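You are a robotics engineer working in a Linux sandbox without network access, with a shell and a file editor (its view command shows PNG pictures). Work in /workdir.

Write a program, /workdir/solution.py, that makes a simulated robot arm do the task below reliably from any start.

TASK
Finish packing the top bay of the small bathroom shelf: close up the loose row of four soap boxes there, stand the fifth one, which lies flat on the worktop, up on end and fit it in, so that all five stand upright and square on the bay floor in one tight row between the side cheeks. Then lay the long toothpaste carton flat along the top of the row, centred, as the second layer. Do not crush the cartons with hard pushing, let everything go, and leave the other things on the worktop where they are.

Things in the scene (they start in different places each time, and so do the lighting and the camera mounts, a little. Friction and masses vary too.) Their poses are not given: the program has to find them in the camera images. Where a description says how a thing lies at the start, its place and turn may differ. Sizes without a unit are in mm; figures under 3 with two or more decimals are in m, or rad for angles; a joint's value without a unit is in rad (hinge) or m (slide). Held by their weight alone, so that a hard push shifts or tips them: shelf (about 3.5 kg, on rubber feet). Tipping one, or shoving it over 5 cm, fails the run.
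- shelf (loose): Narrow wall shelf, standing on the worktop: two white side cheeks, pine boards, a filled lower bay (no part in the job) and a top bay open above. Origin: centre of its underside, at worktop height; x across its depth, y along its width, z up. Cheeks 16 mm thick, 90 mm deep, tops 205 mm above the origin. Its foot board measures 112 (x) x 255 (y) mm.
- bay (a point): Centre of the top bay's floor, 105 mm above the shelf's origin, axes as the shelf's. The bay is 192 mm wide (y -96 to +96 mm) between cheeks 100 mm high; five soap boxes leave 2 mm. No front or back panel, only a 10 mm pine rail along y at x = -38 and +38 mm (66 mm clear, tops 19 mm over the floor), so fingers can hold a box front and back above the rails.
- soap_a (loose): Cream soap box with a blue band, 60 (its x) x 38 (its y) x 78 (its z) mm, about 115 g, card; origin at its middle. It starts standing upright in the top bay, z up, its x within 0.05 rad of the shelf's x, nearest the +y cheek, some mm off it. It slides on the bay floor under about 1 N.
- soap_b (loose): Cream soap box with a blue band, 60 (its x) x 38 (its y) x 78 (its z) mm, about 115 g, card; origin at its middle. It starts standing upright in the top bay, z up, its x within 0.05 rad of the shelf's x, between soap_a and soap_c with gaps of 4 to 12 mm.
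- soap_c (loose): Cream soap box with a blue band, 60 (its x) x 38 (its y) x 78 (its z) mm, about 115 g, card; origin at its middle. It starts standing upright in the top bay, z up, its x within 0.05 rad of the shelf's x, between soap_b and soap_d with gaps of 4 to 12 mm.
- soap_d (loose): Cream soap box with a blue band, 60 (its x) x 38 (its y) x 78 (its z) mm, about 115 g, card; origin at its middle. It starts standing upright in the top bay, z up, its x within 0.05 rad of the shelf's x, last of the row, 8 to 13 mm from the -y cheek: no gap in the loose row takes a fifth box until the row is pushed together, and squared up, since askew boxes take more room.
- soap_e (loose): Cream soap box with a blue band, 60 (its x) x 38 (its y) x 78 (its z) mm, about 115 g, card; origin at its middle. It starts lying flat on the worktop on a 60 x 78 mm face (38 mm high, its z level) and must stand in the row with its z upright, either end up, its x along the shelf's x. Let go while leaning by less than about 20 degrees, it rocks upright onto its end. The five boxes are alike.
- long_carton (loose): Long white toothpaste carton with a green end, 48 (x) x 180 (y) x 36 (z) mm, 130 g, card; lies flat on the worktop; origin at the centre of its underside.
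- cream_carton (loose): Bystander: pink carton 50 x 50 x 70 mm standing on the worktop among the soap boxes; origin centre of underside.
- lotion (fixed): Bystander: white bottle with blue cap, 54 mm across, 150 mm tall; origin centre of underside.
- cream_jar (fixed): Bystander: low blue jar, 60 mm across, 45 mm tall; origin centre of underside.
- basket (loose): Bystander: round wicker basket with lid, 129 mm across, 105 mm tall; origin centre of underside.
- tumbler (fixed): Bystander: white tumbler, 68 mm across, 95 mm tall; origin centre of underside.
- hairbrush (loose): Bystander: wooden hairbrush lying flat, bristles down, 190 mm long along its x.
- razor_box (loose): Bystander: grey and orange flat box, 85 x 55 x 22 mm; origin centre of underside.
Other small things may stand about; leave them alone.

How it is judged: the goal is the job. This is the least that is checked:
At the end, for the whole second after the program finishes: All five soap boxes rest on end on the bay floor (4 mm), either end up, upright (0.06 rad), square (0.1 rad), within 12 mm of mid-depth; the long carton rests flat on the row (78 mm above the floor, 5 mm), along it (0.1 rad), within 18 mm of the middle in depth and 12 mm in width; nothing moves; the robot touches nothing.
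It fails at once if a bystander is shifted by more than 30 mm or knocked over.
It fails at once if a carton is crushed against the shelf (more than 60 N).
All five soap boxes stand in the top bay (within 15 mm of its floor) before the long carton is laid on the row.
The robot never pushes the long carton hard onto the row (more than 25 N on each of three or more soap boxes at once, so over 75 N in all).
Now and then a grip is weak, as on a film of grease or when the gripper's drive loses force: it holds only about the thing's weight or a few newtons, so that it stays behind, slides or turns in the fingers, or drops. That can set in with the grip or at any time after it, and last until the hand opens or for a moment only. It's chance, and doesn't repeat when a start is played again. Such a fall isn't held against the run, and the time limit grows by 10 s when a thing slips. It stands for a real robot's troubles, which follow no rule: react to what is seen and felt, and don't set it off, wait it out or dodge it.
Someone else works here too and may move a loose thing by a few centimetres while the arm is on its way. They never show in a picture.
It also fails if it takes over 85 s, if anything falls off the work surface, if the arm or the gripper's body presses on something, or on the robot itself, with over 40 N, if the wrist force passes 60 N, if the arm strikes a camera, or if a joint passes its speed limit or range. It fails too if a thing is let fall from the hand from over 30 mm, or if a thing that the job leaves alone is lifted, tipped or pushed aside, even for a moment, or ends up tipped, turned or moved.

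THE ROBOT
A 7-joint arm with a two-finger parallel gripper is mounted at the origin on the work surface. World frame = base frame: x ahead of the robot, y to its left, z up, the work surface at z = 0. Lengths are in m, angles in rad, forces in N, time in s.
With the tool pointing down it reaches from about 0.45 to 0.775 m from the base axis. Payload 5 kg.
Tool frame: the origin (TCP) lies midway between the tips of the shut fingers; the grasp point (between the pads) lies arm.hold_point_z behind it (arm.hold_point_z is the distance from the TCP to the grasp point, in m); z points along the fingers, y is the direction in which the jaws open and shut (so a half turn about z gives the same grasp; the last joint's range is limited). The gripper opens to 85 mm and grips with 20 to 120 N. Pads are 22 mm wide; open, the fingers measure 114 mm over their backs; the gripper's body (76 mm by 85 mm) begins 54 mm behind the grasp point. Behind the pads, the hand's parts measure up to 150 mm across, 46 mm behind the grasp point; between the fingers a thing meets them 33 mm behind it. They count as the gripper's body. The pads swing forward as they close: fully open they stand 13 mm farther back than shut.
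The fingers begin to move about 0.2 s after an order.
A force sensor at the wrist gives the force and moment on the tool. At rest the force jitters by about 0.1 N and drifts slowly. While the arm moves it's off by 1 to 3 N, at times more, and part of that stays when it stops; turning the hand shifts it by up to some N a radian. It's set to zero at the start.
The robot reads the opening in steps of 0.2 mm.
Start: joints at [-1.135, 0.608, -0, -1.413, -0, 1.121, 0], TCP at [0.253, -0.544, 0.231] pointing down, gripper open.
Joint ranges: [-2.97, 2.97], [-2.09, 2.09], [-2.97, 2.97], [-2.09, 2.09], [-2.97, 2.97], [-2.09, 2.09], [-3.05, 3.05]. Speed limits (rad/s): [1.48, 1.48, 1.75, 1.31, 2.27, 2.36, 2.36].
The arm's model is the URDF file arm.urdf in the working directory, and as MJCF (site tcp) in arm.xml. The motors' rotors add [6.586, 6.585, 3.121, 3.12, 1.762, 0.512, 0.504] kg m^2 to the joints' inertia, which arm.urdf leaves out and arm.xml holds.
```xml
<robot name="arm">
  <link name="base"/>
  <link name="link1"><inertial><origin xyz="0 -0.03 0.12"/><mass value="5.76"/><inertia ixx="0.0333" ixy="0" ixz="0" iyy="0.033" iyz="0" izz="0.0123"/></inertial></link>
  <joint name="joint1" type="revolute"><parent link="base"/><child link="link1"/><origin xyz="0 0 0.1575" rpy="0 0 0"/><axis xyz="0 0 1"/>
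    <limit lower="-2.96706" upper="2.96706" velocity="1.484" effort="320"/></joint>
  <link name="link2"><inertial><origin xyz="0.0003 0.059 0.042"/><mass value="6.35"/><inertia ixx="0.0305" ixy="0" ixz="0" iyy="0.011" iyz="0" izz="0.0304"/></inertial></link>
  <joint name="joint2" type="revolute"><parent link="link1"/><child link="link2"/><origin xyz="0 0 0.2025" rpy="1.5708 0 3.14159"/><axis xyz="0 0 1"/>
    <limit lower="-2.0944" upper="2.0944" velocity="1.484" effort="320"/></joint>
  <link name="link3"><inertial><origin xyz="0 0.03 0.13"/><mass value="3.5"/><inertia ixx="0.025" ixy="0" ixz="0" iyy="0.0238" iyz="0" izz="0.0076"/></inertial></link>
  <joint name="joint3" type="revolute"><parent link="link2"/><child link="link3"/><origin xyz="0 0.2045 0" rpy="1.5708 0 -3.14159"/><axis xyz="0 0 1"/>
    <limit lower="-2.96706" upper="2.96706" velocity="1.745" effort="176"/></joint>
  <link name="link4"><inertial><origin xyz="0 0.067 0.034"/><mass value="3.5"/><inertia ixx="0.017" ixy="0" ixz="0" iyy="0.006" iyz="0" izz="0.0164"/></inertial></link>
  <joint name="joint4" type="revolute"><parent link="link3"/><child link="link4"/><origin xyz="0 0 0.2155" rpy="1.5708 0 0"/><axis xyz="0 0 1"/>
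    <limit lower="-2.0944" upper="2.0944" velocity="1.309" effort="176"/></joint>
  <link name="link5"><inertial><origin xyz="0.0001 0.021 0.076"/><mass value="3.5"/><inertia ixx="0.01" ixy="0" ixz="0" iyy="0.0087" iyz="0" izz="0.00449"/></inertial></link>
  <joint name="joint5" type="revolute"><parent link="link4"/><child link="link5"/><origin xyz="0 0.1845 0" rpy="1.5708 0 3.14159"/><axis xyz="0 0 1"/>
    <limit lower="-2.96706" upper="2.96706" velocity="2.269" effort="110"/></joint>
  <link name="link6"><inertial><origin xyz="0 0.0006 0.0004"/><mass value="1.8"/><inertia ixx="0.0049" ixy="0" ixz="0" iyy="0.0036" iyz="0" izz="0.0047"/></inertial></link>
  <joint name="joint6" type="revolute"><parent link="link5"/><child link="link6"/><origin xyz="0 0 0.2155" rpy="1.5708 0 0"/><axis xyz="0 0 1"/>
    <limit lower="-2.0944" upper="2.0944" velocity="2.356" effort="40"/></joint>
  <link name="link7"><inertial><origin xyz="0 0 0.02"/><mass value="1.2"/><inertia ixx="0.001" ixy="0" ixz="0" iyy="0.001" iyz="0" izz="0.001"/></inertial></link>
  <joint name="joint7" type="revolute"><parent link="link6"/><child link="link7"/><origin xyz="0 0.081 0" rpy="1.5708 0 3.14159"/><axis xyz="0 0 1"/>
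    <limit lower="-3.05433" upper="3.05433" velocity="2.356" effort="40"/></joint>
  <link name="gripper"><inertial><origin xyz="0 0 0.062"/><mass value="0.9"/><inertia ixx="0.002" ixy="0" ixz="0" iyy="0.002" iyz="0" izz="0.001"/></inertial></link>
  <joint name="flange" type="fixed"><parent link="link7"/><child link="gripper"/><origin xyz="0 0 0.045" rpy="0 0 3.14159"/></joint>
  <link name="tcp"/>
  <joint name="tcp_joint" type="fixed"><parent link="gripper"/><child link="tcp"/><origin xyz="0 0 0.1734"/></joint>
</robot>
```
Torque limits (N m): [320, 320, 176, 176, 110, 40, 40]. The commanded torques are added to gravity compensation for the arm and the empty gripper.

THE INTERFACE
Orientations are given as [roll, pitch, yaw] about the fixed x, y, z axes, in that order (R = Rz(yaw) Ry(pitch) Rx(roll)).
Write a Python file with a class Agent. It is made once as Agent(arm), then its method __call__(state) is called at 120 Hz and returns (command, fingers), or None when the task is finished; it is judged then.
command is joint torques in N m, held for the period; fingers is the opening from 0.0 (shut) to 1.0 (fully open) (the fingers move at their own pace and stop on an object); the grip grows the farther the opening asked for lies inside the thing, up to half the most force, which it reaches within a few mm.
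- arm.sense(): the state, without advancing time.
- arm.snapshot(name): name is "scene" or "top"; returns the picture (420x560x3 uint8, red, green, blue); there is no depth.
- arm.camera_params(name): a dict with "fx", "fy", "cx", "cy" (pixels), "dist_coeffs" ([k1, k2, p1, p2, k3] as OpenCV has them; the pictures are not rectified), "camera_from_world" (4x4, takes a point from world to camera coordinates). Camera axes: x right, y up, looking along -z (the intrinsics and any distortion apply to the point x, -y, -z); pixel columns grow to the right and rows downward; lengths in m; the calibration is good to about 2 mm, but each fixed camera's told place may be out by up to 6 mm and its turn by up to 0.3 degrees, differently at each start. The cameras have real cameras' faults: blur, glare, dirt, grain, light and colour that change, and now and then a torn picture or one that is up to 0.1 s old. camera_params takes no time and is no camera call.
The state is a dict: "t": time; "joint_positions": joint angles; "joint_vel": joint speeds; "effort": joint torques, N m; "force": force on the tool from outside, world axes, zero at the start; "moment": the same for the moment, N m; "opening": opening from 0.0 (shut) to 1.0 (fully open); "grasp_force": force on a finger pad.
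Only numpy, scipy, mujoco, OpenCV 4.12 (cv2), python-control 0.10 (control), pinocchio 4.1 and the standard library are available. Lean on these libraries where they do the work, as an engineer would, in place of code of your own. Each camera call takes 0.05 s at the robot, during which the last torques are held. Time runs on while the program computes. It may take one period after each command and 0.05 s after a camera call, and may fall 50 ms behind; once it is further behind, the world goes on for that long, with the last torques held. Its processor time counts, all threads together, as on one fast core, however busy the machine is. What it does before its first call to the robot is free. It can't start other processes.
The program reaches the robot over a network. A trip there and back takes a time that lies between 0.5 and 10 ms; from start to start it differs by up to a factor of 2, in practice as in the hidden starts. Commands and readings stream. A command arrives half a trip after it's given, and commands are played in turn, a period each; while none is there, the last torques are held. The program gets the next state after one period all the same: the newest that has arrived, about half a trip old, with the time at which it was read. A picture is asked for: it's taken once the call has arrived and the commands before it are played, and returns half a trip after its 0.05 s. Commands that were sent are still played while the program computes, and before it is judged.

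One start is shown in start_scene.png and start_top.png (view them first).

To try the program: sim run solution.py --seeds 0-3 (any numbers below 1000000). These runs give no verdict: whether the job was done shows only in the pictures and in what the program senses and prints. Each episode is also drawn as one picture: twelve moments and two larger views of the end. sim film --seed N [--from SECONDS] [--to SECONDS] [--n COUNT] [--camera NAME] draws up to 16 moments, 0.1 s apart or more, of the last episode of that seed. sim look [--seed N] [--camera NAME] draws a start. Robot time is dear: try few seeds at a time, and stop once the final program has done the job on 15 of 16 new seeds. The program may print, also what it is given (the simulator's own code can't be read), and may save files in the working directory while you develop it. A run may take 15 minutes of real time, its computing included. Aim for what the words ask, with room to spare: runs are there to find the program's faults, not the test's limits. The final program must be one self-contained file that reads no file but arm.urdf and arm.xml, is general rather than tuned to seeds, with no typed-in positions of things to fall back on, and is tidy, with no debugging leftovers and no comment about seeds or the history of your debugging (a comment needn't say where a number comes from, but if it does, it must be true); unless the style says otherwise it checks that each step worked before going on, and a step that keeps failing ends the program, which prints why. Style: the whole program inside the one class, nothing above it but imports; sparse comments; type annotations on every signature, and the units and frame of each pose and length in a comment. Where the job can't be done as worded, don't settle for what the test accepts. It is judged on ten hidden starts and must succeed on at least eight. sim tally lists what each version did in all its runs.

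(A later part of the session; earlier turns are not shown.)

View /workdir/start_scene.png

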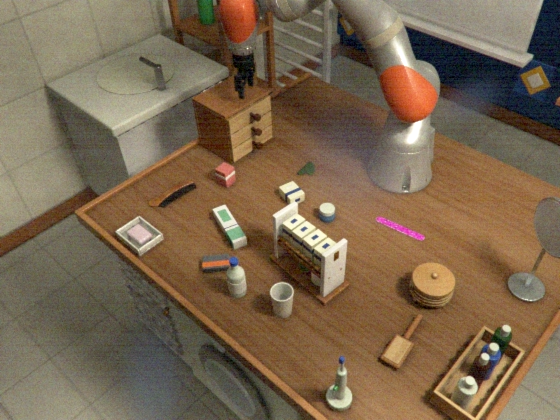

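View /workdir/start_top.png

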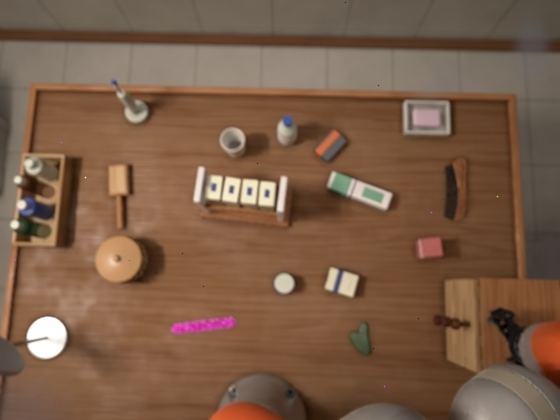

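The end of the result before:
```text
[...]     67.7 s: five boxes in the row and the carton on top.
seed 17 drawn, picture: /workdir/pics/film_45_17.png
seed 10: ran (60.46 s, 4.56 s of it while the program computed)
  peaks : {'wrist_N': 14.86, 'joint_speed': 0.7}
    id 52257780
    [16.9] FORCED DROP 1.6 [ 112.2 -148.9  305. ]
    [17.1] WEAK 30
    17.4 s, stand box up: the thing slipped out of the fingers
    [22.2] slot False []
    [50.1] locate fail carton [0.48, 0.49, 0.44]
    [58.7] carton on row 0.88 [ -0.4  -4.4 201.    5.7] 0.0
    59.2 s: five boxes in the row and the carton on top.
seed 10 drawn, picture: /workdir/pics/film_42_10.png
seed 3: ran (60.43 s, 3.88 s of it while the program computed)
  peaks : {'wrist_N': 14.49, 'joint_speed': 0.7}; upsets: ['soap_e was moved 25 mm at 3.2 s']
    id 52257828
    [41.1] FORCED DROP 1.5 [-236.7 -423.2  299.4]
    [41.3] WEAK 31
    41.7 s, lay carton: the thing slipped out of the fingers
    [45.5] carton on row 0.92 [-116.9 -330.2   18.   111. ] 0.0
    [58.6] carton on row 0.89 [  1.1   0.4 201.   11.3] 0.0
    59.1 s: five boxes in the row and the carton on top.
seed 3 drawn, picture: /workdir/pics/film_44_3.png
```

View /workdir/pics/film_45_17.png

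```bash
cd /workdir; sed -n '1,60p;/- planning/,/- vision/p' solution.py
```

```bash
cd /workdir; sed -n '/- vision/,$p' solution.py; awk 'length>100{print FILENAME": "FNR}' solution.py | wc -l
```

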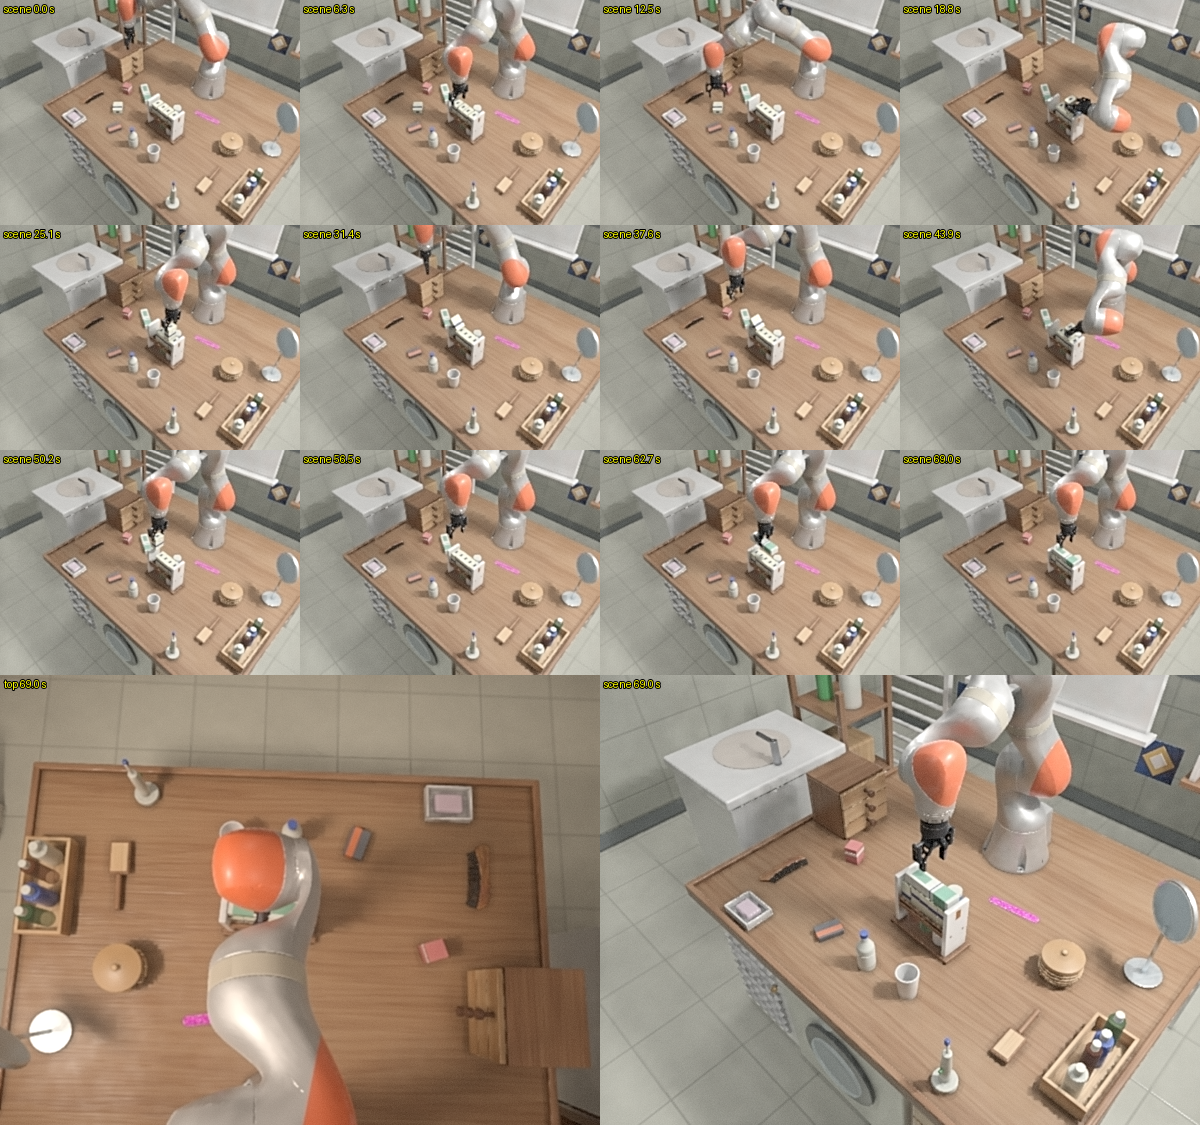

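```text
from collections import Counter, deque
from collections.abc import Callable, Generator
from itertools import product
from typing import Any

import cv2
import numpy as np
import pinocchio as pin
from scipy.interpolate import CubicSpline


class Agent:
    """Packs the top bay: closes the row, stands the fifth box up, fits it in, adds the carton.

    Lengths are in m, angles in rad, forces in N, times in s. A pose is a pin.SE3 in the world
    frame unless its comment names another. A hand pose has the tool's axes and its origin at the
    grasp point; the poses of the boxes and of the carton have their origin at the middle.
    The job is a generator that yields one torque command per period; a step that finds a fault
    raises RuntimeError, and the job then looks at the scene again and picks the next step.
    """

    DT = 1 / 120  # s
    X, Y, Z = np.eye(3)
    CAMERAS = ("top", "scene")

    ROTORS = np.array([6.586, 6.585, 3.121, 3.12, 1.762, 0.512, 0.504])  # kg m^2
    DRAG = np.array([4.5, 4.5, 2.5, 2.5, 1.2, 0.45, 0.45])  # N m s/rad
    FREE_JOINTS = [0, 1, 3, 4, 5, 6]  # the elbow stays upright
    STROKE = 0.085  # m, between the open pads

    SOAP = np.array([0.060, 0.038, 0.078])  # m, box frame
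    CARTON = np.array([0.048, 0.180, 0.036])  # m, carton frame
    FLOOR, RAIL_TOP, ROW_TOP, CHEEK_TOP = 0.105, 0.124, 0.183, 0.205  # m, shelf z
    HALF_BAY = 0.096  # m, shelf y
    LOOSE_ROW = (0.071, 0.025, -0.021, -0.0665)  # m, shelf y of boxes with middling gaps
    TIGHT_ROW = (0.077, 0.039, 0.001, -0.037)  # m, shelf y of boxes packed to the +y cheek
    SLOT = -0.076  # m, shelf y of the fifth box
    PERCH = 0.035  # m, shelf y where it stands on top of the row while the hand changes its grip
    PINCH = 0.008  # m, grasp point below its top: the knuckles stay above the cheek
    CLEAR = 0.235  # m, world z above which nothing in the way stands
    GROUND = np.mgrid[0.3:0.75:20j, -0.4:0.4:30j, 0:0:1j].reshape(3, -1).T  # m, world, in reach

    # Paints as log ratios to the worktop: brightness, blue over red, green over red.
    PAINT = {"cream": (0.8, 0.50, 0.36), "white": (0.8, 0.70, 0.36),
             "blue": (-0.3, 1.25, 0.42), "green": (0.35, 0.90, 0.75)}
    BLUR = {"top": 1.2, "scene": 0.7}  # pixels
    SEEN, PRINTED = 0.42, 0.45  # least correlation of a thing's look, and of its print alone

    def __init__(self, arm: Any) -> None:
        cv2.setNumThreads(1)
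        self.arm = arm
        self.model = pin.buildModelFromUrdf("arm.urdf")
        self.model.armature[:] = self.ROTORS
        self.model.gravity.setZero()
        self.data = self.model.createData()
        self.tcp = self.model.getFrameId("tcp")
        self._build_models()
        self.hold_z = float(arm.hold_point_z)  # m, tool z
        self.state: dict = {}
        self.forces: deque = deque(maxlen=12)  # N, world
    # ---------------------------------------------------------------- planning

    def _downward(self, frame: pin.SE3) -> pin.SE3:
        """Hand pose at frame's origin, pointing down, with the jaws along frame's x."""
        jaw = frame.rotation[:, 0]
        return self._handier(pin.SE3(np.c_[np.cross(jaw, -self.Z), jaw, -self.Z], frame.translation))

    def _handier(self, hand: pin.SE3) -> pin.SE3:
        """Of a hand pose and its half turn about the fingers, the one nearer the present pose."""
        options = [hand, hand * self._pose(yaw=np.pi)]
        return options[int(np.argmin([self._effort(option) for option in options]))]

    def _carrying(self, goal: pin.SE3, in_hand: pin.SE3) -> pin.SE3:
        """Hand pose that puts the thing at in_hand (hand frame) on goal, either way round."""
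        options = [goal * self._pose(yaw=yaw) * in_hand.inverse() for yaw in (0.0, np.pi)]
        return options[int(np.argmin([self._effort(option) for option in options]))]

    def _effort(self, hand: pin.SE3) -> float:
        q = self._posture(hand)
        return np.inf if q is None else abs(q[6] - self.q[6]) + 2 * max(abs(q[6]) - 2.3, 0.0)

    def _plan_stand_up(self) -> tuple[pin.SE3, pin.SE3, float, float]:
        """The hand's poses at the pick and on the row, the box's width and the pads' gap (m)."""
        box, hand = self.soap, self._hand(self.q)
        level = int(abs(box.rotation[2, 0]) > 0.7)  # the box's axis between the jaws
        width, thickness = self.SOAP[level], self.SOAP[1 - level]
        stand = self.shelf * self._pose(y=self.PERCH, z=self.ROW_TOP + self.SOAP[2] / 2)
        options = []
        for end, slant in product((1, -1), (1.3, 1.15)):  # slant: rad, of the hand to the box's z
            up = end * box.rotation[:, 2]  # world; the end that will be on top
            if up[2] < -0.2:
                continue
            jaw = self._footprint(box * self._pose(yaw=level * np.pi / 2)).rotation[:, 0]
            jaw = jaw * np.copysign(1, jaw @ np.cross(up, self.Z))
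            tilt = np.arccos(up[2])  # rad, of the box from upright
            frame = pin.SE3(np.c_[jaw, np.cross(self.Z, jaw), self.Z], box.translation)
            frame = frame * self._turn(-tilt * self.X)  # the box's middle, z up its length
            local = (self._pose(y=0.015 - thickness / 2, z=0.022)  # in that frame
                     * self._turn((min(tilt, slant) + np.pi) * self.X) * self._pose(yaw=np.pi / 2))
            cost, gap = self._choose_gap(frame * local, width, [(self.carton, self.CARTON)])
            for flip, side, skew in product((0.0, np.pi), (0.0, np.pi), (0.0, -0.55, 0.55)):
                grasp, place = (base * local * self._pose(yaw=flip)
                                for base in (frame, stand * self._pose(yaw=side + skew)))
                legs = self._route(self.q, [
                    *self._way(hand, grasp), self._at_height(grasp, self.CLEAR + 0.09),
                    self._at_height(place, self.CLEAR + 0.09), self._shift(place, -0.02 * self.Z)])
                if legs is not None:
                    path = np.vstack([leg[0] for leg in legs])  # rad
                    travel = np.abs(np.diff(path, axis=0)).max(1).sum()
                    room = min((self.model.upperPositionLimit - np.abs(path)).min(),
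                               -path[:, 3].max() - 0.45)  # rad, to a joint's end or a straight arm
                    penalty = 30 * max(0.15 - room, 0) + 3 * (1.3 - slant) + 4 * abs(skew)
                    options.append((cost + 0.5 * travel + penalty, grasp, place, width, gap))
        if not options:
            raise RuntimeError("there is no way to stand the box up within reach")
        return options[int(np.argmin([option[0] for option in options]))][1:]

    def _plan_carton_grasp(self) -> tuple[pin.SE3, float]:
        """The hand's pose at the pick and the pads' gap to the carton (m)."""
        options = []
        for offset, depth in product(np.arange(-0.04, 0.041, 0.01), (0.010, 0.002)):
            # m, carton y from the middle and z below its top
            point = self.carton * self._pose(y=offset, z=self.CARTON[2] / 2 - depth)
            grasp = self._downward(self._at_height(self._footprint(point), point.translation[2]))
            grasp = grasp * self._turn(self.Y * np.arcsin(self.carton.rotation[:, 2]
                                                         @ -grasp.rotation[:, 0]))
            if self._posture(grasp) is not None:
                cost, gap = self._choose_gap(grasp, self.CARTON[0], [])
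                options.append((cost + 60 * abs(offset) + 1.5 * (depth < 0.005), grasp, gap))
        if not options:
            raise RuntimeError("the carton is out of reach")
        return options[int(np.argmin([option[0] for option in options]))][1:]

    def _choose_gap(self, grasp: pin.SE3, width: float, others: list) -> tuple[float, float]:
        """Least crowding at grasp, and the gap (m) between each pad and the thing that gives it."""
        options = []
        for gap, penalty in ((0.011, 0.0), (0.007, 1.5)):
            points = self._hand_points(width + 2 * gap) @ grasp.rotation.T + grasp.translation
            options.append((self._crowding(points, others) + penalty, gap))
        return min(options)

    @staticmethod
    def _hand_points(opening: float) -> np.ndarray:
        """Points (m, hand frame) on the outside of the hand and wrist, with a little to spare."""
        back = opening / 2 + 0.017  # m, hand y
        fingers = [(x, side * y, z) for x, side in product((-0.015, 0.0, 0.015), (-1, 1))
                   for y, z in ((back - 0.008, 0.014), (back, 0.012), (back + 0.004, 0.0),
                                (back + 0.006, -0.015), (back + 0.013, -0.03),
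                                (back + 0.022, -0.042), (back + 0.02, -0.06))]
        angles = np.linspace(0, 2 * np.pi, 14, endpoint=False)
        rings = [np.c_[r * np.cos(angles), r * np.sin(angles), np.full(len(angles), -z)]
                 for r, z in ((0.048, 0.05), (0.05, 0.075), (0.05, 0.1), (0.05, 0.125),
                              (0.06, 0.15), (0.065, 0.18), (0.08, 0.22), (0.09, 0.27))]
        return np.vstack([fingers, *rings])

    def _crowding(self, points: np.ndarray, others: list) -> float:
        """How many of points (m, world) may lie inside something.

        others: (pose, size in m) of things to avoid besides the shelf and the mapped clutter.
        """
        inside = np.minimum(*(self._sample(mask, matrix, points) for mask, matrix in self.clutter))
        inside = inside * (points[:, 2] < self.CLEAR - 0.04)
        shelf = (self.shelf * self._pose(z=self.CHEEK_TOP / 2), np.array([0.12, 0.26, 0.215]))
        for pose, size in [shelf, *others]:
            local = (points - pose.translation) @ pose.rotation
            inside = inside + 2 * np.all(np.abs(local) < size / 2 + 0.005, axis=1)
        return float(inside.sum())

    # ---------------------------------------------------------------- motion

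    def _hand(self, q: np.ndarray) -> pin.SE3:
        pin.framesForwardKinematics(self.model, self.data, q)
        return self.data.oMf[self.tcp] * pin.SE3(np.eye(3), -self.hold_z * self.Z)

    def _solve(self, hand: pin.SE3, q: np.ndarray, iterations: int = 8) -> np.ndarray | None:
        """Joint angles near q that reach hand, or None."""
        goal = hand * pin.SE3(np.eye(3), self.hold_z * self.Z)
        q = q.copy()
        for _ in range(iterations):
            pin.framesForwardKinematics(self.model, self.data, q)
            error = pin.log6(self.data.oMf[self.tcp].actInv(goal)).vector
            if np.abs(error).max() < 1e-7:
                inside = np.abs(q) < self.model.upperPositionLimit - 0.025
                return q if inside.all() else None
            jacobian = pin.computeFrameJacobian(self.model, self.data, q, self.tcp)
            step = np.linalg.lstsq(jacobian[:, self.FREE_JOINTS], error, rcond=1e-4)[0]
            q[self.FREE_JOINTS] += step * min(1.0, 0.5 / np.abs(step).max())
        return None

    def _posture(self, hand: pin.SE3) -> np.ndarray | None:
        """Joint angles that reach hand, found from an elbow-up posture that faces it."""
        q = np.array([np.arctan2(*hand.translation[1::-1]), 0.8, 0.0, -1.5, 0.0, 0.85, 0.0])
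        jaw = self._hand(q).rotation.T @ hand.rotation[:, 1]
        q[6] = np.arctan2(-jaw[0], jaw[1])
        q = self._solve(hand, q, 25)
        return q if q is not None and q[5] > 0 and q[3] < 0 else None

    def _route(self, q: np.ndarray, stops: list) -> list | None:
        """Joint paths and lengths (m) of the legs through stops, which arc about the base."""
        legs = []
        for stop in stops:
            start = self._hand(q)
            bearings = [np.arctan2(*pose.translation[1::-1]) for pose in (start, stop)]  # rad
            swing = bearings[1] - bearings[0]
            end = self._pose(yaw=-swing) * stop
            shift = end.translation - start.translation  # m, world
            spin = pin.log3(end.rotation @ start.rotation.T)  # rad, world
            length = np.hypot(np.linalg.norm(shift), swing * np.linalg.norm(end.translation[:2]))
            path = [q]
            for s in np.linspace(0, 1, 5 + int(length / 0.04 + np.linalg.norm(spin) / 0.15))[1:]:
                hand = pin.SE3(pin.exp3(s * spin) @ start.rotation, start.translation + s * shift)
                q = self._solve(self._pose(yaw=s * swing) * hand, q)
                if q is None or q[5] < 0.15:
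                    return None
                path.append(q)
            legs.append((np.array(path), length))
        return legs

    def _torque(self, q: np.ndarray, speed: np.ndarray | None = None,
                acceleration: np.ndarray | float = 0.0) -> np.ndarray:
        """Computed-torque PID to the reference q; the readings lag the command by about 12 ms."""
        speed = np.zeros(7) if speed is None else speed
        lag, band = 0.012, 20.0  # s, rad/s
        self.q = q
        error = (q - lag * speed - self.state["joint_positions"]).clip(-0.03, 0.03)
        rate_error = speed - lag * acceleration - self.state["joint_vel"]
        self.integral = (self.integral + error * self.DT).clip(-0.002, 0.002)
        feedback = band ** 2 * (error + 5 * self.integral) + 1.6 * band * rate_error
        torque = pin.rnea(self.model, self.data, q, speed, acceleration + feedback)
        return (torque + self.DRAG * speed).clip(-self.model.effortLimit / 2,
                                                 self.model.effortLimit / 2)

    def _wait(self, seconds: float) -> Generator:
        for _ in range(round(seconds / self.DT)):
            yield self._torque(self.q)

    def _settle(self) -> Generator:
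        yield from self._wait(0.12)
        self.tare = np.mean(list(self.forces)[-8:], axis=0)

    def _idle(self) -> Generator:
        """Leaves the arm still under a steady torque, so that the program may look or think."""
        yield from self._wait(0.2 if self.held else 0.1)
        torques = []
        for _ in range(10):
            torques.append(self._torque(self.q))
            yield torques[-1]
        yield np.mean(torques, axis=0) if self.held else np.zeros(7)

    @staticmethod
    def _profile(spline: CubicSpline, u: float) -> np.ndarray:
        """Joint offsets and their two derivatives at the share u of a minimum-jerk leg."""
        u = min(max(u, 0.0), 1.0)
        s, ds = u ** 3 * (10 - 15 * u + 6 * u * u), 30 * (u * (1 - u)) ** 2
        tangent = spline(s, 1)
        return np.array([spline(s), tangent * ds,
                         tangent * 60 * u * (1 - u) * (1 - 2 * u) + spline(s, 2) * ds * ds])

    def _move(self, stops: list) -> Generator:
        """Moves through stops on minimum-jerk legs that overlap at the corners."""
        legs = self._route(self.q, stops)
        if legs is None:
            raise RuntimeError("the path is out of reach")
        timed, end, last = [], 0.0, 0.0
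        for path, length in legs:
            spline = CubicSpline(np.linspace(0, 1, len(path)), path - path[0])
            profiles = [self._profile(spline, u) for u in np.linspace(0, 1, 21)]
            _, speed, acceleration = np.abs(profiles).max(0)
            duration = max((speed / (0.7 * self.model.velocityLimit)).max(),
                           np.sqrt(acceleration.max() / 6.0), np.sqrt(5.8 * length / 1.8),
                           1.875 * length / (0.5 if self.held else 1.0), 0.15)
            begin = end - 0.3 * min(duration, last)
            timed.append((spline, begin, duration))
            end, last = begin + duration, duration
        origin, t, pace = self.q, 0.0, 1.0
        while t < end and pace > 0:
            slowing = -3.0 if self.held is not None and (pace < 1 or not self._holding()) else 0.0
            pace += slowing * self.DT
            t += pace * self.DT
            moved, speed, acceleration = sum(
                self._profile(spline, (t - begin) / duration) / [[1], [duration], [duration ** 2]]
                for spline, begin, duration in timed)
            yield self._torque(origin + moved, speed * pace,
                               acceleration * pace ** 2 + speed * slowing)
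        self._check_hold()

    def _safe_height(self) -> float:
        """World z (m) of the grasp point at which the hand and its load clear everything."""
        if self.held is None:
            box_top = 0.0 if self.packed else self.soap.translation[2] + 0.06  # m, world z
            return max(self.CLEAR, box_top) + 0.03
        return self.CLEAR + (0.07 if self.held["model"] is self.soap_model else 0.04)

    def _rise(self) -> Generator:
        hand = self._hand(self.q)
        yield from self._move([self._at_height(hand, max(hand.translation[2],
                                                         self._safe_height() + 0.01))])

    def _way(self, hand: pin.SE3, goal: pin.SE3) -> list:
        """Stops from hand to goal: up, across (over everything, unless it is near) and down."""
        height = max(hand.translation[2], goal.translation[2])  # m, world z
        if self._moved(hand, goal, 0.06, 0.5):
            height = max(height, self._safe_height())
        stops = [self._at_height(goal, height)]
        if hand.translation[2] < height - 0.002:
            stops.insert(0, self._at_height(hand, height))
        if goal.translation[2] < height - 0.002:
            stops.append(goal)
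        return stops

    def _travel(self, goal: pin.SE3) -> Generator:
        yield from self._move(self._way(self._hand(self.q), goal))

    def _felt(self) -> np.ndarray:
        return (self.forces[-1] + self.forces[-2]) / 2 - self.tare  # N, world

    def _yield_to_force(self, give: tuple, velocity: np.ndarray | float = 0.0) -> Generator:
        """One period at velocity (m/s, world), backing away from forces along the axes in give."""
        velocity = velocity + np.zeros(3)
        for axis in give:
            force = self._felt() @ axis
            velocity += axis * np.clip(0.0012 * (force - np.clip(force, -1.2, 1.2)), -0.015, 0.015)
        q = self._solve(self._shift(self._hand(self.q), velocity * self.DT), self.q)
        if q is None:
            raise RuntimeError("the arm is at the end of its reach")
        yield self._torque(q, (q - self.q) / self.DT)

    def _slide(self, direction: np.ndarray, distance: float, speed: float, limit: float,
               creep: float = 0.0, give: tuple = ()) -> Generator:
        """Moves along direction (world) until the opposing force passes limit (N).

        The last creep of distance (both m) is covered slowly. Returns whether it met something
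        and how far (m) it went.
        """
        start = self._hand(self.q).translation @ direction  # m
        gone, rate = 0.0, 0.0
        while gone < distance - 1e-5:
            if -self._felt() @ direction > limit:
                actual = self._hand(np.asarray(self.state["joint_positions"])).translation
                back = (actual @ direction - start - gone) * direction  # m, world
                q = self._solve(self._shift(self._hand(self.q), back), self.q)
                yield self._torque(self.q if q is None else q)
                return True, actual @ direction - start
            left = distance - gone
            rate = min(speed, rate + 0.4 * self.DT, np.sqrt(0.5 * left), left / self.DT,
                       np.sqrt(0.012 ** 2 + 0.5 * max(left - creep, 0.0)) if creep else speed)
            gone += rate * self.DT
            yield from self._yield_to_force(give, rate * direction)
        return False, gone

    # ---------------------------------------------------------------- geometry and models

    @staticmethod
    def _pose(x: float = 0.0, y: float = 0.0, z: float = 0.0, yaw: float = 0.0) -> pin.SE3:
        # m and rad, in the frame of the pose that this one is multiplied onto
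        return pin.SE3(pin.rpy.rpyToMatrix(0.0, 0.0, yaw), np.array([x, y, z], float))

    @staticmethod
    def _turn(vector: np.ndarray) -> pin.SE3:
        # vector: rotation vector, rad
        return pin.SE3(pin.exp3(np.asarray(vector, float)), np.zeros(3))

    @staticmethod
    def _shift(pose: pin.SE3, by: np.ndarray) -> pin.SE3:
        # by: m, world
        return pin.SE3(pose.rotation, pose.translation + by)

    def _at_height(self, pose: pin.SE3, z: float) -> pin.SE3:
        # z: m, world
        return self._shift(pose, (z - pose.translation[2]) * self.Z)

    def _footprint(self, pose: pin.SE3) -> pin.SE3:
        """Level frame on the worktop under pose, turned with pose's x, or its y if x points up."""
        axis = pose.rotation[:, int(abs(pose.rotation[2, 0]) > 0.7)]
        return self._pose(*pose.translation[:2], 0.0, np.arctan2(axis[1], axis[0]))

    def _yaw(self, pose: pin.SE3) -> float:
        return pin.rpy.matrixToRpy(self._footprint(pose).rotation)[2]  # rad, world

    def _rest(self, box: pin.SE3) -> pin.SE3:
        """The way in which a soap box at about this pose rests, in its footprint's frame."""
        rotation = self._footprint(box).actInv(box).rotation.round()
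        return pin.SE3(rotation, self.Z * (np.abs(rotation[2]) @ self.SOAP) / 2)

    @staticmethod
    def _moved(old: pin.SE3, new: pin.SE3, shift: float = 0.008, turn: float = 0.12) -> bool:
        # shift: m, world x and y; turn: rad
        return bool(np.linalg.norm((new.translation - old.translation)[:2]) > shift
                    or np.linalg.norm(pin.log3(new.rotation @ old.rotation.T)) > turn)

    @staticmethod
    def _block(centre: tuple, size: tuple | np.ndarray, paint: str,
               faces: range | tuple = range(6)) -> list:
        """Faces (+x, -x, +y, -y, +z, -z) of a block as (corners, normal, paint); m, body frame."""
        quads = []
        for face in faces:
            n, u, v = np.roll(np.eye(3), -(face // 2), axis=0) * (-1) ** face
            corners = np.array([n + u + v, n + u - v, n - u - v, n - u + v])
            quads.append((np.add(centre, corners * size / 2), n, paint))
        return quads

    def _build_models(self) -> None:
        # m, each in its body's frame; print is listed after the faces that it lies on
        block = self._block
        self.soap_model = (block((0, 0, 0), self.SOAP, "cream")
                           + block((0, 0, 0.011), (0.0608, 0.0388, 0.012), "blue", range(4))
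                           + block((0, 0, 0), (0.020, 0.012, 0.0796), "blue", (4, 5)))
        self.carton_model = (block((0, 0, 0), self.CARTON, "white")
                             + block((0, 0.055, 0), (0.048, 0.049, 0.036), "green", (0, 1, 4, 5))
                             + block((0, 0.018, 0), (0.048, 0.003, 0.036), "blue", (0, 1, 4, 5))
                             + block((0, -0.040, 0), (0.029, 0.059, 0.036), "green", (4,)))
        self.cheek_model = block((0, 0, 0.175), (0.090, 0.016, 0.060), "white")
        self.shelf_hull = block((0, 0, self.CHEEK_TOP / 2), (0.094, 0.228, self.CHEEK_TOP), "white")
        self.carton_rest = self._pose(z=self.CARTON[2] / 2)
        turns = (self.X * np.pi / 2, self.Y * np.pi / 2, self.X * 0.0, self.X * np.pi)
        self.soap_rests = [self._rest(self._turn(turn)) for turn in turns]

    def _shelf_parts(self, shelf: pin.SE3, row: np.ndarray) -> list:
        # row: m, shelf x and y of each box
        cheeks = [(self.cheek_model, shelf * self._pose(y=s * (self.HALF_BAY + 0.008)))
                  for s in (-1, 1)]
        middle = self.FLOOR + self.SOAP[2] / 2
        return cheeks + [(self.soap_model, shelf * self._pose(x, y, middle)) for x, y in row]

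    # ---------------------------------------------------------------- vision
```

```text
    # ---------------------------------------------------------------- vision

    def _read_cameras(self) -> None:
        self.cams = {}
        for name in self.CAMERAS:
            p = self.arm.camera_params(name)
            k = np.array([[p["fx"], 0, p["cx"]], [0, p["fy"], p["cy"]], [0, 0, 1]])
            extrinsic = np.asarray(p["camera_from_world"], float)
            self.cams[name] = {
                "K": k, "dist": np.asarray(p["dist_coeffs"], float), "blur": self.BLUR[name],
                "P": k @ np.diag([1, -1, -1]) @ extrinsic[:3],  # world (m) to pixels
                "eye": np.linalg.inv(extrinsic)[:3, 3]}  # m, world
        # Covariance of each camera's shift (m) and turn about its eye (rad), world axes.
        self.doubt = np.diag(np.tile([0.003] * 3 + [0.0025] * 3, 2) ** 2)

    def _calibrate(self, seen: dict, truth: np.ndarray | None = None) -> np.ndarray:
        """Kalman update of the cameras' poses from one point of known height (m, world).

        seen: where both cameras put it, or where one does and truth says where it is.
        Returns the shift (m, world) that this gives the point in the scene camera.
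        """
        drift = dict.fromkeys(self.CAMERAS, np.zeros((2, 6)))
        for name, point in seen.items():
            ray = point - self.cams[name]["eye"]
            drift[name] = np.c_[np.eye(2), -ray[:2] / ray[2]] @ np.c_[np.eye(3), -pin.skew(ray)]
        if truth is None:
            h, miss = np.c_[drift["top"], -drift["scene"]], (seen["scene"] - seen["top"])[:2]
        else:
            h, miss = np.c_[drift["top"], drift["scene"]], (truth - point)[:2]
        inverse = np.linalg.inv(h @ self.doubt @ h.T + 0.001 ** 2 * np.eye(2))
        if miss @ inverse @ miss > 16:
            return np.zeros(3)
        gain = self.doubt @ h.T @ inverse
        self.doubt = self.doubt - gain @ h @ self.doubt
        for cam, (shift, turn) in zip(self.cams.values(), (gain @ miss).reshape(2, 2, 3)):
            rotation = pin.exp3(turn)
            motion = pin.SE3(rotation, cam["eye"] + shift - rotation @ cam["eye"])
            cam["P"], cam["eye"] = cam["P"] @ motion.inverse().homogeneous, cam["eye"] + shift
        return np.r_[drift["scene"] @ (gain @ miss)[6:], 0.0]

    def _look(self) -> Generator:
        yield from self._idle()
        for name, cam in self.cams.items():
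            frames = [self.arm.snapshot(name) for _ in range(3)]
            self._develop(cam, frames, self.q)

    @staticmethod
    def _project(matrix: np.ndarray, points: np.ndarray) -> np.ndarray:
        # points: m, world; returns pixels
        h = points @ matrix[:, :3].T + matrix[:, 3]
        return h[..., :2] / h[..., 2:]

    def _sample(self, image: np.ndarray, matrix: np.ndarray, points: np.ndarray) -> np.ndarray:
        # points: m, world
        pixels = (self._project(matrix, points) + 0.5).astype(int)
        return image[pixels[..., 1].clip(0, image.shape[0] - 1),
                     pixels[..., 0].clip(0, image.shape[1] - 1)]

    def _develop(self, cam: dict, frames: list, q: np.ndarray) -> None:
        """Merges frames into one picture, its paint features and the mask of the arm."""
        frames = [f.astype(np.float32) for f in frames]
        level = np.mean([f[::4, ::4].mean() for f in frames])
        a, b, c = (f * np.float32(level / max(f[::4, ::4].mean(), 1.0)) for f in frames)
        median = np.maximum(np.minimum(a, b), np.minimum(np.maximum(a, b), c))
        image = cam["image"] = cv2.undistort(median, cam["K"], cam["dist"])

        wood = np.median(self._sample(image, cam["P"], self.GROUND), axis=0)
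        logs = cv2.log(cv2.GaussianBlur(image, (0, 0), 0.6) + np.float32(0.08 * wood.mean() + 1))
        logs -= np.median(self._sample(logs, cam["P"], self.GROUND), axis=0)
        cam["paint"] = cv2.transform(logs, np.array([[1 / 3] * 3, [-1, 0, 1], [-1, 1, 0]]))

        hand = self._hand(q)
        joints = [self.data.oMi[j].translation for j in (1, 2, 4, 6)]
        flange, palm = (hand.act(-self.Z * d) for d in (0.15, 0.07))  # m, world
        limbs = [(*joints[0:2], 0.10), (*joints[1:3], 0.09), (*joints[2:4], 0.08),
                 (joints[3], flange, 0.055), (flange, palm, 0.042)]
        for joint, half, radius in ((4, 0.055, 0.08), (6, 0.025, 0.075)):
            limbs.append((*(self.data.oMi[joint].act(s * half * self.Z) for s in (-1, 1)), radius))
        for side in (-self.Y, self.Y):
            knuckle = hand.act(0.05 * side - 0.046 * self.Z)
            limbs += [(palm, knuckle, 0.02), (knuckle, hand.act(0.045 * side), 0.013)]
        cam["arm"] = np.zeros(image.shape[:2], np.uint8)
        for start, end, radius in limbs:
            ends = self._project(cam["P"], np.array([start, end])).round().astype(int).tolist()
            distance = np.linalg.norm((start + end) / 2 - cam["eye"])
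            cv2.line(cam["arm"], *ends, 1, int(2 * radius * cam["K"][0, 0] / distance))
        if self.held is not None:
            cam["arm"] |= self._outline(cam, self.held["model"], hand * self.held["pose"], 5)

    def _outline(self, cam: dict, model: list, pose: pin.SE3, grow: int) -> np.ndarray:
        """Mask of a thing in the picture, made grow pixels wider."""
        corners = np.vstack([quad[0] for quad in model]) @ pose.rotation.T + pose.translation
        mask = np.zeros(cam["image"].shape[:2], np.uint8)
        hull = cv2.convexHull(self._project(cam["P"], corners).round().astype(np.int32))
        return cv2.dilate(cv2.fillConvexPoly(mask, hull, 1), np.ones((grow, grow), np.uint8))

    def _shelf_mask(self, cam: dict) -> np.ndarray:
        return self._outline(cam, self.shelf_hull, self.shelf, 1)

    def _hidden(self, cam: dict, behind_shelf: bool) -> np.ndarray:
        return (cam["arm"] | self._shelf_mask(cam) if behind_shelf else cam["arm"]) > 0

    def _shown(self, cam: dict, model: list, pose: pin.SE3, share: float = 0.85) -> bool:
        outline = self._outline(cam, model, pose, 3) > 0
        return bool(self._hidden(cam, pose.translation[2] < self.FLOOR)[outline].mean() < 1 - share)

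    def _map_clutter(self) -> None:
        """Keeps, for each camera, how unlike bare worktop each pixel is (0 to 1)."""
        self.clutter = []
        for name, cam in self.cams.items():
            paint = cv2.GaussianBlur(cam["paint"], (0, 0), 0.8)
            around = cv2.medianBlur(np.uint8((paint * 60 + 128).clip(0, 255)), 71)
            odd = paint - (np.float32(around) - 127.5) / 60
            odd[..., 0] = np.maximum(odd[..., 0], 0)
            odd = np.linalg.norm(odd * (0.5, 1.0, 1.6), axis=2)
            grain = max(0.12, 1.5 * np.median(self._sample(odd, cam["P"], self.GROUND)))
            unknown = (cam["image"][..., 1] > 240) | (cam["arm"] > 0)
            mask = np.maximum((odd / grain - 1).clip(0, 1), 0.35 * unknown)
            if name == "top":
                for model, pose in ((self.soap_model, self.soap), (self.carton_model, self.carton)):
                    mask[self._outline(cam, model, pose, 7) > 0] = 0.0
            self.clutter.append((cv2.dilate(mask, np.ones((3, 3), np.uint8)), cam["P"]))

    def _faces(self, parts: list, matrix: np.ndarray, eye: np.ndarray) -> list:
        """Faces that look at the eye, far ones first, as (pixels, paint, normal in the world)."""
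        distance = [np.linalg.norm((pose.translation - eye)[:2]) for _, pose in parts]
        faces = []
        for i in np.argsort(distance)[::-1]:
            quads, pose = parts[i]
            corners = np.array([q[0] for q in quads]) @ pose.rotation.T + pose.translation
            normals = np.array([q[1] for q in quads]) @ pose.rotation.T
            facing = np.einsum("ij,ij->i", eye - corners[:, 0], normals) > 0
            pixels = self._project(matrix, corners)
            faces += [(pixels[k], quads[k][2], normals[k]) for k in np.flatnonzero(facing)]
        return faces

    @staticmethod
    def _paint_faces(faces: list, colours: list, corner: np.ndarray, size: np.ndarray,
                     blur: float) -> np.ndarray:
        """Draws faces on black into the window at corner, of size, blurred by blur (all pixels)."""
        fine = 4
        canvas = np.zeros((size[1] * fine, size[0] * fine, len(colours[0])), np.float32)
        for (pixels, _, _), colour in zip(faces, colours):
            points = (((pixels - corner + 0.5) * fine - 0.5) * 16).round().astype(np.int32)
            cv2.fillConvexPoly(canvas, points, tuple(map(float, colour)), shift=4)
        canvas = cv2.resize(canvas, size.tolist(), interpolation=cv2.INTER_AREA)
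        return cv2.GaussianBlur(canvas, (0, 0), blur)

    def _telling(self, parts: list, faces: list) -> list:
        """The faces to match: only the tops of the shelf and of what is packed in it."""
        model, pose = parts[0]
        whole = len(parts) == 1 and (model is self.soap_model or pose.translation[2] < self.FLOOR)
        return [face for face in faces if whole or face[2][2] > 0.5]

    def _search(self, parts: list, centre: np.ndarray, radius: float, yaws: np.ndarray,
                behind_shelf: bool, cameras: tuple = CAMERAS, count: int = 1) -> list:
        """The count best distinct (score, placement) of parts turned by yaws and slid level.

        centre: m, world, z at about the height of the faces to match; radius: m.
        """
        cell = 0.004 if radius > 0.1 else 0.003  # m
        n = int(radius / cell)
        weight = np.float32([0.6, 1.0, 1.2])
        views = []
        for cam in (self.cams[name] for name in cameras):
            visible = ~self._hidden(cam, behind_shelf)
            views.append((cam, cam["paint"] * weight * visible[..., None], np.float32(visible)))
        peaks = []
        for yaw in yaws:
            frame = self._pose(centre[0], centre[1], 0.0, yaw)
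            placed = [(model, frame * pose) for model, pose in parts]
            plane = np.vstack([np.c_[frame.rotation[:, :2] * cell, centre], self.Z])
            total, support = 0.0, 0.0
            for cam, paint, visible in views:
                homography = cam["P"] @ plane
                faces = self._faces(placed, np.linalg.solve(homography, cam["P"]), cam["eye"])
                pixels = np.vstack([f[0] for f in self._telling(parts, faces)])
                corner = np.floor(pixels.min(0) - 0.008 / cell).astype(int)
                size = np.ceil(pixels.max(0) + 0.008 / cell).astype(int) - corner + 1
                colours = [np.add(self.PAINT[p], (0.55 * (up[2] - 1), 0, 0)) * weight
                           for _, p, up in faces]
                template = self._paint_faces(faces, colours, corner, size, 0.8)
                warp = homography @ np.c_[np.eye(3, 2), np.r_[corner - n, 1]]
                flat, shown = (cv2.warpPerspective(a, warp, (size + 2 * n).tolist(),
                                                   flags=cv2.INTER_LINEAR | cv2.WARP_INVERSE_MAP)
                               for a in (paint, visible))
                share = cv2.blur(shown, size.tolist(), anchor=(0, 0))[:2 * n + 1, :2 * n + 1]
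                match = cv2.matchTemplate(flat, template, cv2.TM_CCOEFF_NORMED)
                total = total + np.nan_to_num(match).clip(-1, 1) * share ** 2
                support = support + share ** 2
            scores = total / np.maximum(support, 0.3)
            for _ in range(count):
                _, score, _, at = cv2.minMaxLoc(scores)
                peaks.append((score, frame * self._pose((at[0] - n) * cell, (at[1] - n) * cell)))
                cv2.circle(scores, at, int(0.04 / cell), -1.0, -1)
        best = []
        for i in np.argsort([-peak[0] for peak in peaks]):
            if len(best) < count and all(self._moved(peaks[i][1], b[1], 0.04, np.inf) for b in best):
                best.append(peaks[i])
        return best

    def _print_match(self, model: list, pose: pin.SE3) -> float:
        """How well the thing's print shows near pose, in the first camera that can tell."""
        for name in ("scene", "top"):
            match = self._print_in_view(model, self._refine(model, pose, (name,)), self.cams[name])
            if match is not None:
                return match
        return 0.0

    def _print_in_view(self, model: list, pose: pin.SE3, cam: dict) -> float | None:
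        """Correlation of the picture with the thing's print at pose; None if that is hidden."""
        faces = self._faces([(model, pose)], cam["P"], cam["eye"])
        corner, size, window = self._window(faces, cam)
        if size.min() < 8:
            return None
        plain = self.PAINT[model[0][2]]
        ink, shade, solid = (self._paint_faces(faces, colours, corner, size, cam["blur"])
                             for colours in ([np.subtract(self.PAINT[f[1]], plain) for f in faces],
                                             [f[2] for f in faces], [(1,)] * len(faces)))
        use = (solid > 0.95) & ~self._hidden(cam, pose.translation[2] < self.FLOOR)[window]
        if np.sum(ink[use] ** 2) <= 0.3 * np.sum(ink ** 2):
            return None
        both = np.c_[ink[use], cam["paint"][window][use]]
        both = both - shade[use] @ np.linalg.lstsq(shade[use], both, rcond=1e-3)[0]
        return float(np.corrcoef(both[:, :3].ravel(), both[:, 3:].ravel())[0, 1])

    @staticmethod
    def _window(faces: list, cam: dict) -> tuple[np.ndarray, np.ndarray, tuple]:
        """Corner, size (pixels) and slices of the part of the picture around faces."""
        pixels = np.vstack([face[0] for face in faces])
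        corner = np.maximum(np.floor(pixels.min(0)).astype(int) - 7, 0)
        end = np.minimum(np.ceil(pixels.max(0)).astype(int) + 8, cam["arm"].shape[::-1])
        return corner, end - corner, np.s_[corner[1]:end[1], corner[0]:end[0]]

    def _fit(self, build: Callable[[np.ndarray], list], steps: list, cameras: tuple,
             behind_shelf: bool) -> np.ndarray:
        """Parameters of build at which its drawn parts best match the pictures.

        steps: for each parameter, the change (m or rad) that moves the parts by about 1.5 mm.
        """
        steps = np.array(steps)
        params = np.zeros(len(steps))
        hidden = {name: self._hidden(self.cams[name], behind_shelf) for name in cameras}
        for _ in range(6):
            normal, gradient = 0.1 * np.eye(len(steps)), np.zeros(len(steps))
            for name in cameras:
                jacobian, residual = self._linearise(build, params, steps, self.cams[name],
                                                     hidden[name])
                normal += jacobian.T @ jacobian
                gradient += jacobian.T @ residual
            change = np.linalg.solve(normal, gradient).clip(-2.5, 2.5)
            params += change * steps
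            if np.abs(change).max() < 0.15:
                break
        return params

    def _linearise(self, build: Callable[[np.ndarray], list], params: np.ndarray,
                   steps: np.ndarray, cam: dict,
                   hidden: np.ndarray) -> tuple[np.ndarray, np.ndarray]:
        """Weighted Jacobian and residual of one picture, with each face's colour fitted freely."""
        parts = build(params)
        faces = self._faces(parts, cam["P"], cam["eye"])
        telling = self._telling(parts, faces)
        corner, size, window = self._window(telling, cam)
        nothing = np.zeros((0, len(steps))), np.zeros(0)
        if size.min() < 8:
            return nothing
        near = self._paint_faces(telling, [(1,)] * len(telling), corner, size, 0.5) > 0.3
        use = (cv2.dilate(np.uint8(near), np.ones((7, 7), np.uint8)) > 0) & ~hidden[window]
        if use.sum() < 100:
            return nothing

        def key(face: tuple) -> tuple:
            return face[1], *face[2].round(0)

        def draw(shown: list, palette: dict) -> np.ndarray:
            colours = [np.r_[palette.get(key(f), (0, 0, 0)), 1] for f in shown]
            return self._paint_faces(shown, colours, corner, size, cam["blur"])

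        def over_ground(layer: np.ndarray) -> np.ndarray:
            return np.float32(layer[..., :3] + (1 - layer[..., 3:]) * ground)

        # The ground behind the parts is continued inward from just outside them.
        keys = sorted({key(f) for f in faces})
        layers = [draw(faces, dict(zip(keys[i:i + 3], np.eye(3)))) for i in range(0, len(keys), 3)]
        picture, free = (cam["image"][window] / 255.0) ** 1.6, 1 - layers[0][..., 3:]
        outside = np.float32((free[..., 0] > 0.99) & ~hidden[window])
        ground = (cv2.GaussianBlur(picture * outside[..., None], (0, 0), 2.5)
                  / (cv2.GaussianBlur(outside, (0, 0), 2.5)[..., None] + 1e-6))
        cover = np.hstack([layer[use][:, :3] for layer in layers])[:, :len(keys)]
        seen = picture[use]
        colours = np.linalg.solve(cover.T @ cover + 0.01 * np.eye(len(keys)),
                                  cover.T @ (seen - (free * ground)[use]))
        palette = dict(zip(keys, colours))
        drawn = over_ground(draw(faces, palette))

        # Two further terms take up a wrong blur and the swelling of overexposed faces.
        slope = np.hypot(cv2.Sobel(drawn, -1, 1, 0), cv2.Sobel(drawn, -1, 0, 1))
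        columns = [over_ground(draw(self._faces(build(params + s), cam["P"], cam["eye"]), palette))
                   - drawn for s in np.diag(steps)] + [cv2.Laplacian(drawn, -1), slope]
        full = np.c_[np.stack([c[use].ravel() for c in columns], 1), np.kron(cover, np.eye(3))]
        residual = (seen - drawn[use]).ravel()
        spread = 1.5 * np.median(np.abs(residual)) + 1e-4
        weight = 1 / np.sqrt(spread ** 2 + (residual / 3) ** 2)
        full, residual = full * weight[:, None], residual * weight
        jacobian, rest = full[:, :len(steps)], full[:, len(steps):]
        taken = np.linalg.solve(rest.T @ rest + 1e-6 * np.eye(rest.shape[1]), rest.T @ jacobian)
        return jacobian - rest @ taken, residual

    def _fit_shelf(self, shelf: pin.SE3, row: np.ndarray, cameras: tuple,
                   loose: bool = True) -> tuple[pin.SE3, np.ndarray]:
        """Fits the row (m, shelf x and y of each box) and, if loose, the shelf itself."""
        def unpack(p: np.ndarray) -> tuple[pin.SE3, np.ndarray]:
            x, y, yaw = p[:3] * loose
            across = np.r_[0, 0, 0, p[len(row) + 3:]]  # only boxes that were held leave mid-depth
            return shelf * self._pose(x, y, 0.0, yaw), row + np.c_[across, p[3:len(row) + 3] - y]

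        def build(p: np.ndarray) -> list:
            return self._shelf_parts(*unpack(p))

        steps = [0.0015, 0.0015, 0.015] + [0.0015] * (2 * len(row) - 3)
        return unpack(self._fit(build, steps, cameras, False))

    def _find_shelf(self) -> list:
        """Finds the shelf anywhere in reach; returns its pose as each camera has it."""
        parts = self._shelf_parts(self._pose(), self.row)
        top = self.Z * (self.ROW_TOP + 0.01)  # m, shelf frame
        score, guess = self._search(parts, top + 0.55 * self.X, 0.36, np.arange(-0.9, 0.91, 0.1),
                                    False)[0]
        if score < self.SEEN:
            raise RuntimeError("the shelf is not to be seen")
        yaws = self._yaw(guess) + np.arange(-0.06, 0.061, 0.03)
        views = [self._search(parts, guess.act(top), 0.018, yaws, False, (name,))[0][1]
                 for name in self.CAMERAS]
        return [self._fit_shelf(view, self.row, (name,))[0]
                for view, name in zip(views, self.CAMERAS)]

    def _settle_shelf(self, views: list) -> None:
        """Fits the shelf and the row to both cameras, from between their views (poses)."""
        self.shelf, self.row = self._fit_shelf(pin.SE3.Interpolate(*views, 0.5), self.row,
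                                               self.CAMERAS)
        if not self._shelf_in_place():
            raise RuntimeError("the boxes are not seen in the shelf")

    def _find_mark(self, low: float, high: float) -> float | None:
        """Shelf y (m), between low and high, of the blue mark on top of a seated box."""
        ys = np.arange(low, high, 0.001)
        # m, box x and y: nine points on the mark, then six on the cream around it
        pattern = np.array([*product((-0.004, 0.0, 0.004), (-0.003, 0.0, 0.003), (self.ROW_TOP,)),
                            *product((-0.02, 0.02), (-0.008, 0.0, 0.008), (self.ROW_TOP,))])
        points = (pattern + ys[:, None, None] * self.Y) @ self.shelf.rotation.T
        cam = self.cams["scene"]
        light = self._sample(cam["paint"][..., 0], cam["P"], points + self.shelf.translation)
        contrast = np.median(light[:, 9:], axis=1) - light[:, :9].mean(1)
        return float(ys[contrast.argmax()]) if contrast.max() > 0.18 else None

    def _shelf_in_place(self) -> bool:
        return sum(self._find_mark(y - 0.003, y + 0.003) is not None for y in self.row[:, 1]) >= 2

    def _slot_filled(self) -> bool:
        if not self.row_closed or self._find_mark(self.SLOT - 0.004, self.SLOT + 0.003) is None:
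            return False
        _, row = self._fit_shelf(self.shelf, np.vstack([self.row, (0.0, self.SLOT)]), ("scene",),
                                 False)
        return bool(np.all(np.abs(row[4] - (0.0, self.SLOT)) < (0.006, 0.007)))

    def _box_on_shelf(self) -> pin.SE3:
        """Pose of the fifth box where it has come to rest on the row, a cheek or a rail."""
        poses = [self._pose(y=self.SLOT, z=self.FLOOR + lift) * rest  # shelf frame
                 for lift in np.arange(0.012, 0.075, 0.007) for rest in self.soap_rests[2:]]
        corners = np.array([(0, 1, 1), (0, 1, -1), (0, -1, -1), (0, -1, 1)]) * self.SOAP / 2
        rim = np.linspace(corners, np.roll(corners, 1, axis=0), 20).reshape(-1, 3)  # m, box frame
        bounds = (-self.HALF_BAY - 0.016, -self.HALF_BAY, self.row[3, 1] - 0.019, self.HALF_BAY)
        levels = np.array([0.0, self.CHEEK_TOP, self.FLOOR, self.ROW_TOP, self.CHEEK_TOP])
        for tilt, y in product(np.arange(0, 2 * np.pi, np.pi / 14), np.arange(-0.11, 0.11, 0.005)):
            turn = self._turn(tilt * self.X)
            points = rim @ turn.rotation.T
            z = np.max(levels[np.searchsorted(bounds, points[:, 1] + y)] - points[:, 2])
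            poses.append(self._pose(y=y, z=z) * turn)
        scores = [self._print_in_view(self.soap_model, self.shelf * pose, self.cams["scene"]) or 0.0
                  for pose in poses]

        def build(p: np.ndarray) -> list:
            return [(self.soap_model, self.shelf * self._shift(guess, p[:3]) * self._turn(p[3:]))]

        found, best = None, self.PRINTED + 0.15
        for guess in (poses[i] for i in np.argsort(scores)[-4:]):
            pose = build(self._fit(build, [0.0015] * 3 + [0.04] * 3, self.CAMERAS, False))[0][1]
            printed = self._print_in_view(self.soap_model, pose, self.cams["scene"]) or 0.0
            if printed > best and pose.translation[2] > self.FLOOR + self.SOAP[2] / 2 + 0.005:
                found, best = pose, printed
        if found is None:
            raise RuntimeError("the soap box is not to be seen")
        return found

    def _carton_on_shelf(self, pitches: tuple, radius: float) -> pin.SE3 | None:
        """Pose of the carton if it lies on the row, flat or propped on a cheek.

        pitches: rad, the slopes to try; radius: m, around the shelf's middle.
        """
        def rest(pitch: float) -> pin.SE3:
            # frame of the carton's footprint
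            height = self.ROW_TOP + (self.CARTON[2] + self.CARTON[1] * abs(pitch)) / 2
            return self._pose(z=height) * self._turn(pitch * self.X)

        def build(p: np.ndarray) -> list:
            pose = frame * self._pose(p[0], p[1], 0.0, p[2]) * rest(pitch + p[3:].sum())
            return [(self.carton_model, pose)]

        turns = np.arange(-0.4, 0.41, 0.08)
        yaws = self._yaw(self.shelf) + np.r_[turns, turns + np.pi]
        found, best = None, self.PRINTED + 0.1
        for pitch in pitches:
            centre = self.shelf.translation + rest(pitch).translation  # m, world
            _, frame = self._search([(self.carton_model, rest(pitch))], centre, radius, yaws, False)[0]
            steps = [0.0015, 0.0015, 0.02] + [0.03] * (pitch != 0)
            pose = build(self._fit(build, steps, self.CAMERAS, False))[0][1]
            printed = self._print_match(self.carton_model, pose) + 0.05 * (pitch == 0)
            if printed > best:
                found, best = pose, printed
        return found

    def _locate(self, name: str, model: list, rests: list, near: pin.SE3 | None = None) -> pin.SE3:
        """Pose of a thing on the worktop, near a former pose or else anywhere in reach.

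        rests: the poses in which it may lie, in the frame of its footprint.
        """
        candidates = []
        for rest in rests:
            parts, z = [(model, rest)], rest.translation[2]  # m, world
            if near is None:
                centre, radius, yaws = (0.5, -0.1), 0.42, np.arange(0, 2 * np.pi, np.pi / 16)
            else:
                centre, radius = near.translation[:2], 0.075
                yaws = self._yaw(near) + np.arange(-0.6, 0.61, 0.15)
            matches = self._search(parts, np.r_[centre, z], radius, yaws, z < self.FLOOR, count=3)
            guesses = [frame for score, frame in matches
                       if score > self.SEEN and 0.3 < np.linalg.norm(frame.translation) < 0.85]
            if near is not None and all(self._moved(near, g * rest) for g in guesses):
                guesses.append(self._footprint(near))
            turns = np.array([-0.08, 0.0, 0.08])
            for guess in guesses:
                yaws = self._yaw(guess) + (np.r_[turns, turns + np.pi] if near is None else turns)
                score, frame = self._search(parts, np.r_[guess.translation[:2], z], 0.016, yaws,
                                            z < self.FLOOR)[0]
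                candidates.append((score, frame * rest))
        least = self.PRINTED - 0.12 * (len(rests) == 1)  # fewer look-alikes in one known attitude
        return self._refine(model, self._verify(name, model, candidates, least), self.CAMERAS)

    def _follow(self, name: str, model: list, last: pin.SE3) -> pin.SE3:
        """Pose of a thing near its last one, which stands if the arm and the shelf hide it."""
        if last.translation[2] > self.FLOOR and self._still_there(model, last):
            return last
        try:
            return self._locate(name, model, [self._footprint(last).actInv(last)], last)
        except RuntimeError:
            if any(self._shown(cam, model, last, 0.6) for cam in self.cams.values()):
                raise
            return last

    def _verify(self, name: str, model: list, candidates: list, least: float) -> pin.SE3:
        """Of the candidates (score, pose), the pose whose look and print agree best."""
        found, best = None, 0.0
        for i in np.argsort([-candidate[0] for candidate in candidates]):
            score, pose = candidates[i]
            if score + 1.0 > max(best, self.SEEN + 1.0):
                printed = self._print_match(model, pose)
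                if printed > least and score + printed > best:
                    found, best = pose, score + printed
        if found is None:
            raise RuntimeError(f"the {name} is not to be seen")
        return found

    def _refine(self, model: list, pose: pin.SE3, cameras: tuple) -> pin.SE3:
        """Pose slid and turned at its own height to fit the pictures."""
        frame = self._footprint(pose)
        rest = frame.actInv(pose)  # footprint's frame

        def build(p: np.ndarray) -> list:
            return [(model, frame * self._pose(p[0], p[1], 0.0, p[2]) * rest)]

        on_worktop = pose.translation[2] < self.FLOOR
        return build(self._fit(build, [0.0015, 0.0015, 0.03], cameras, on_worktop))[0][1]
6
```

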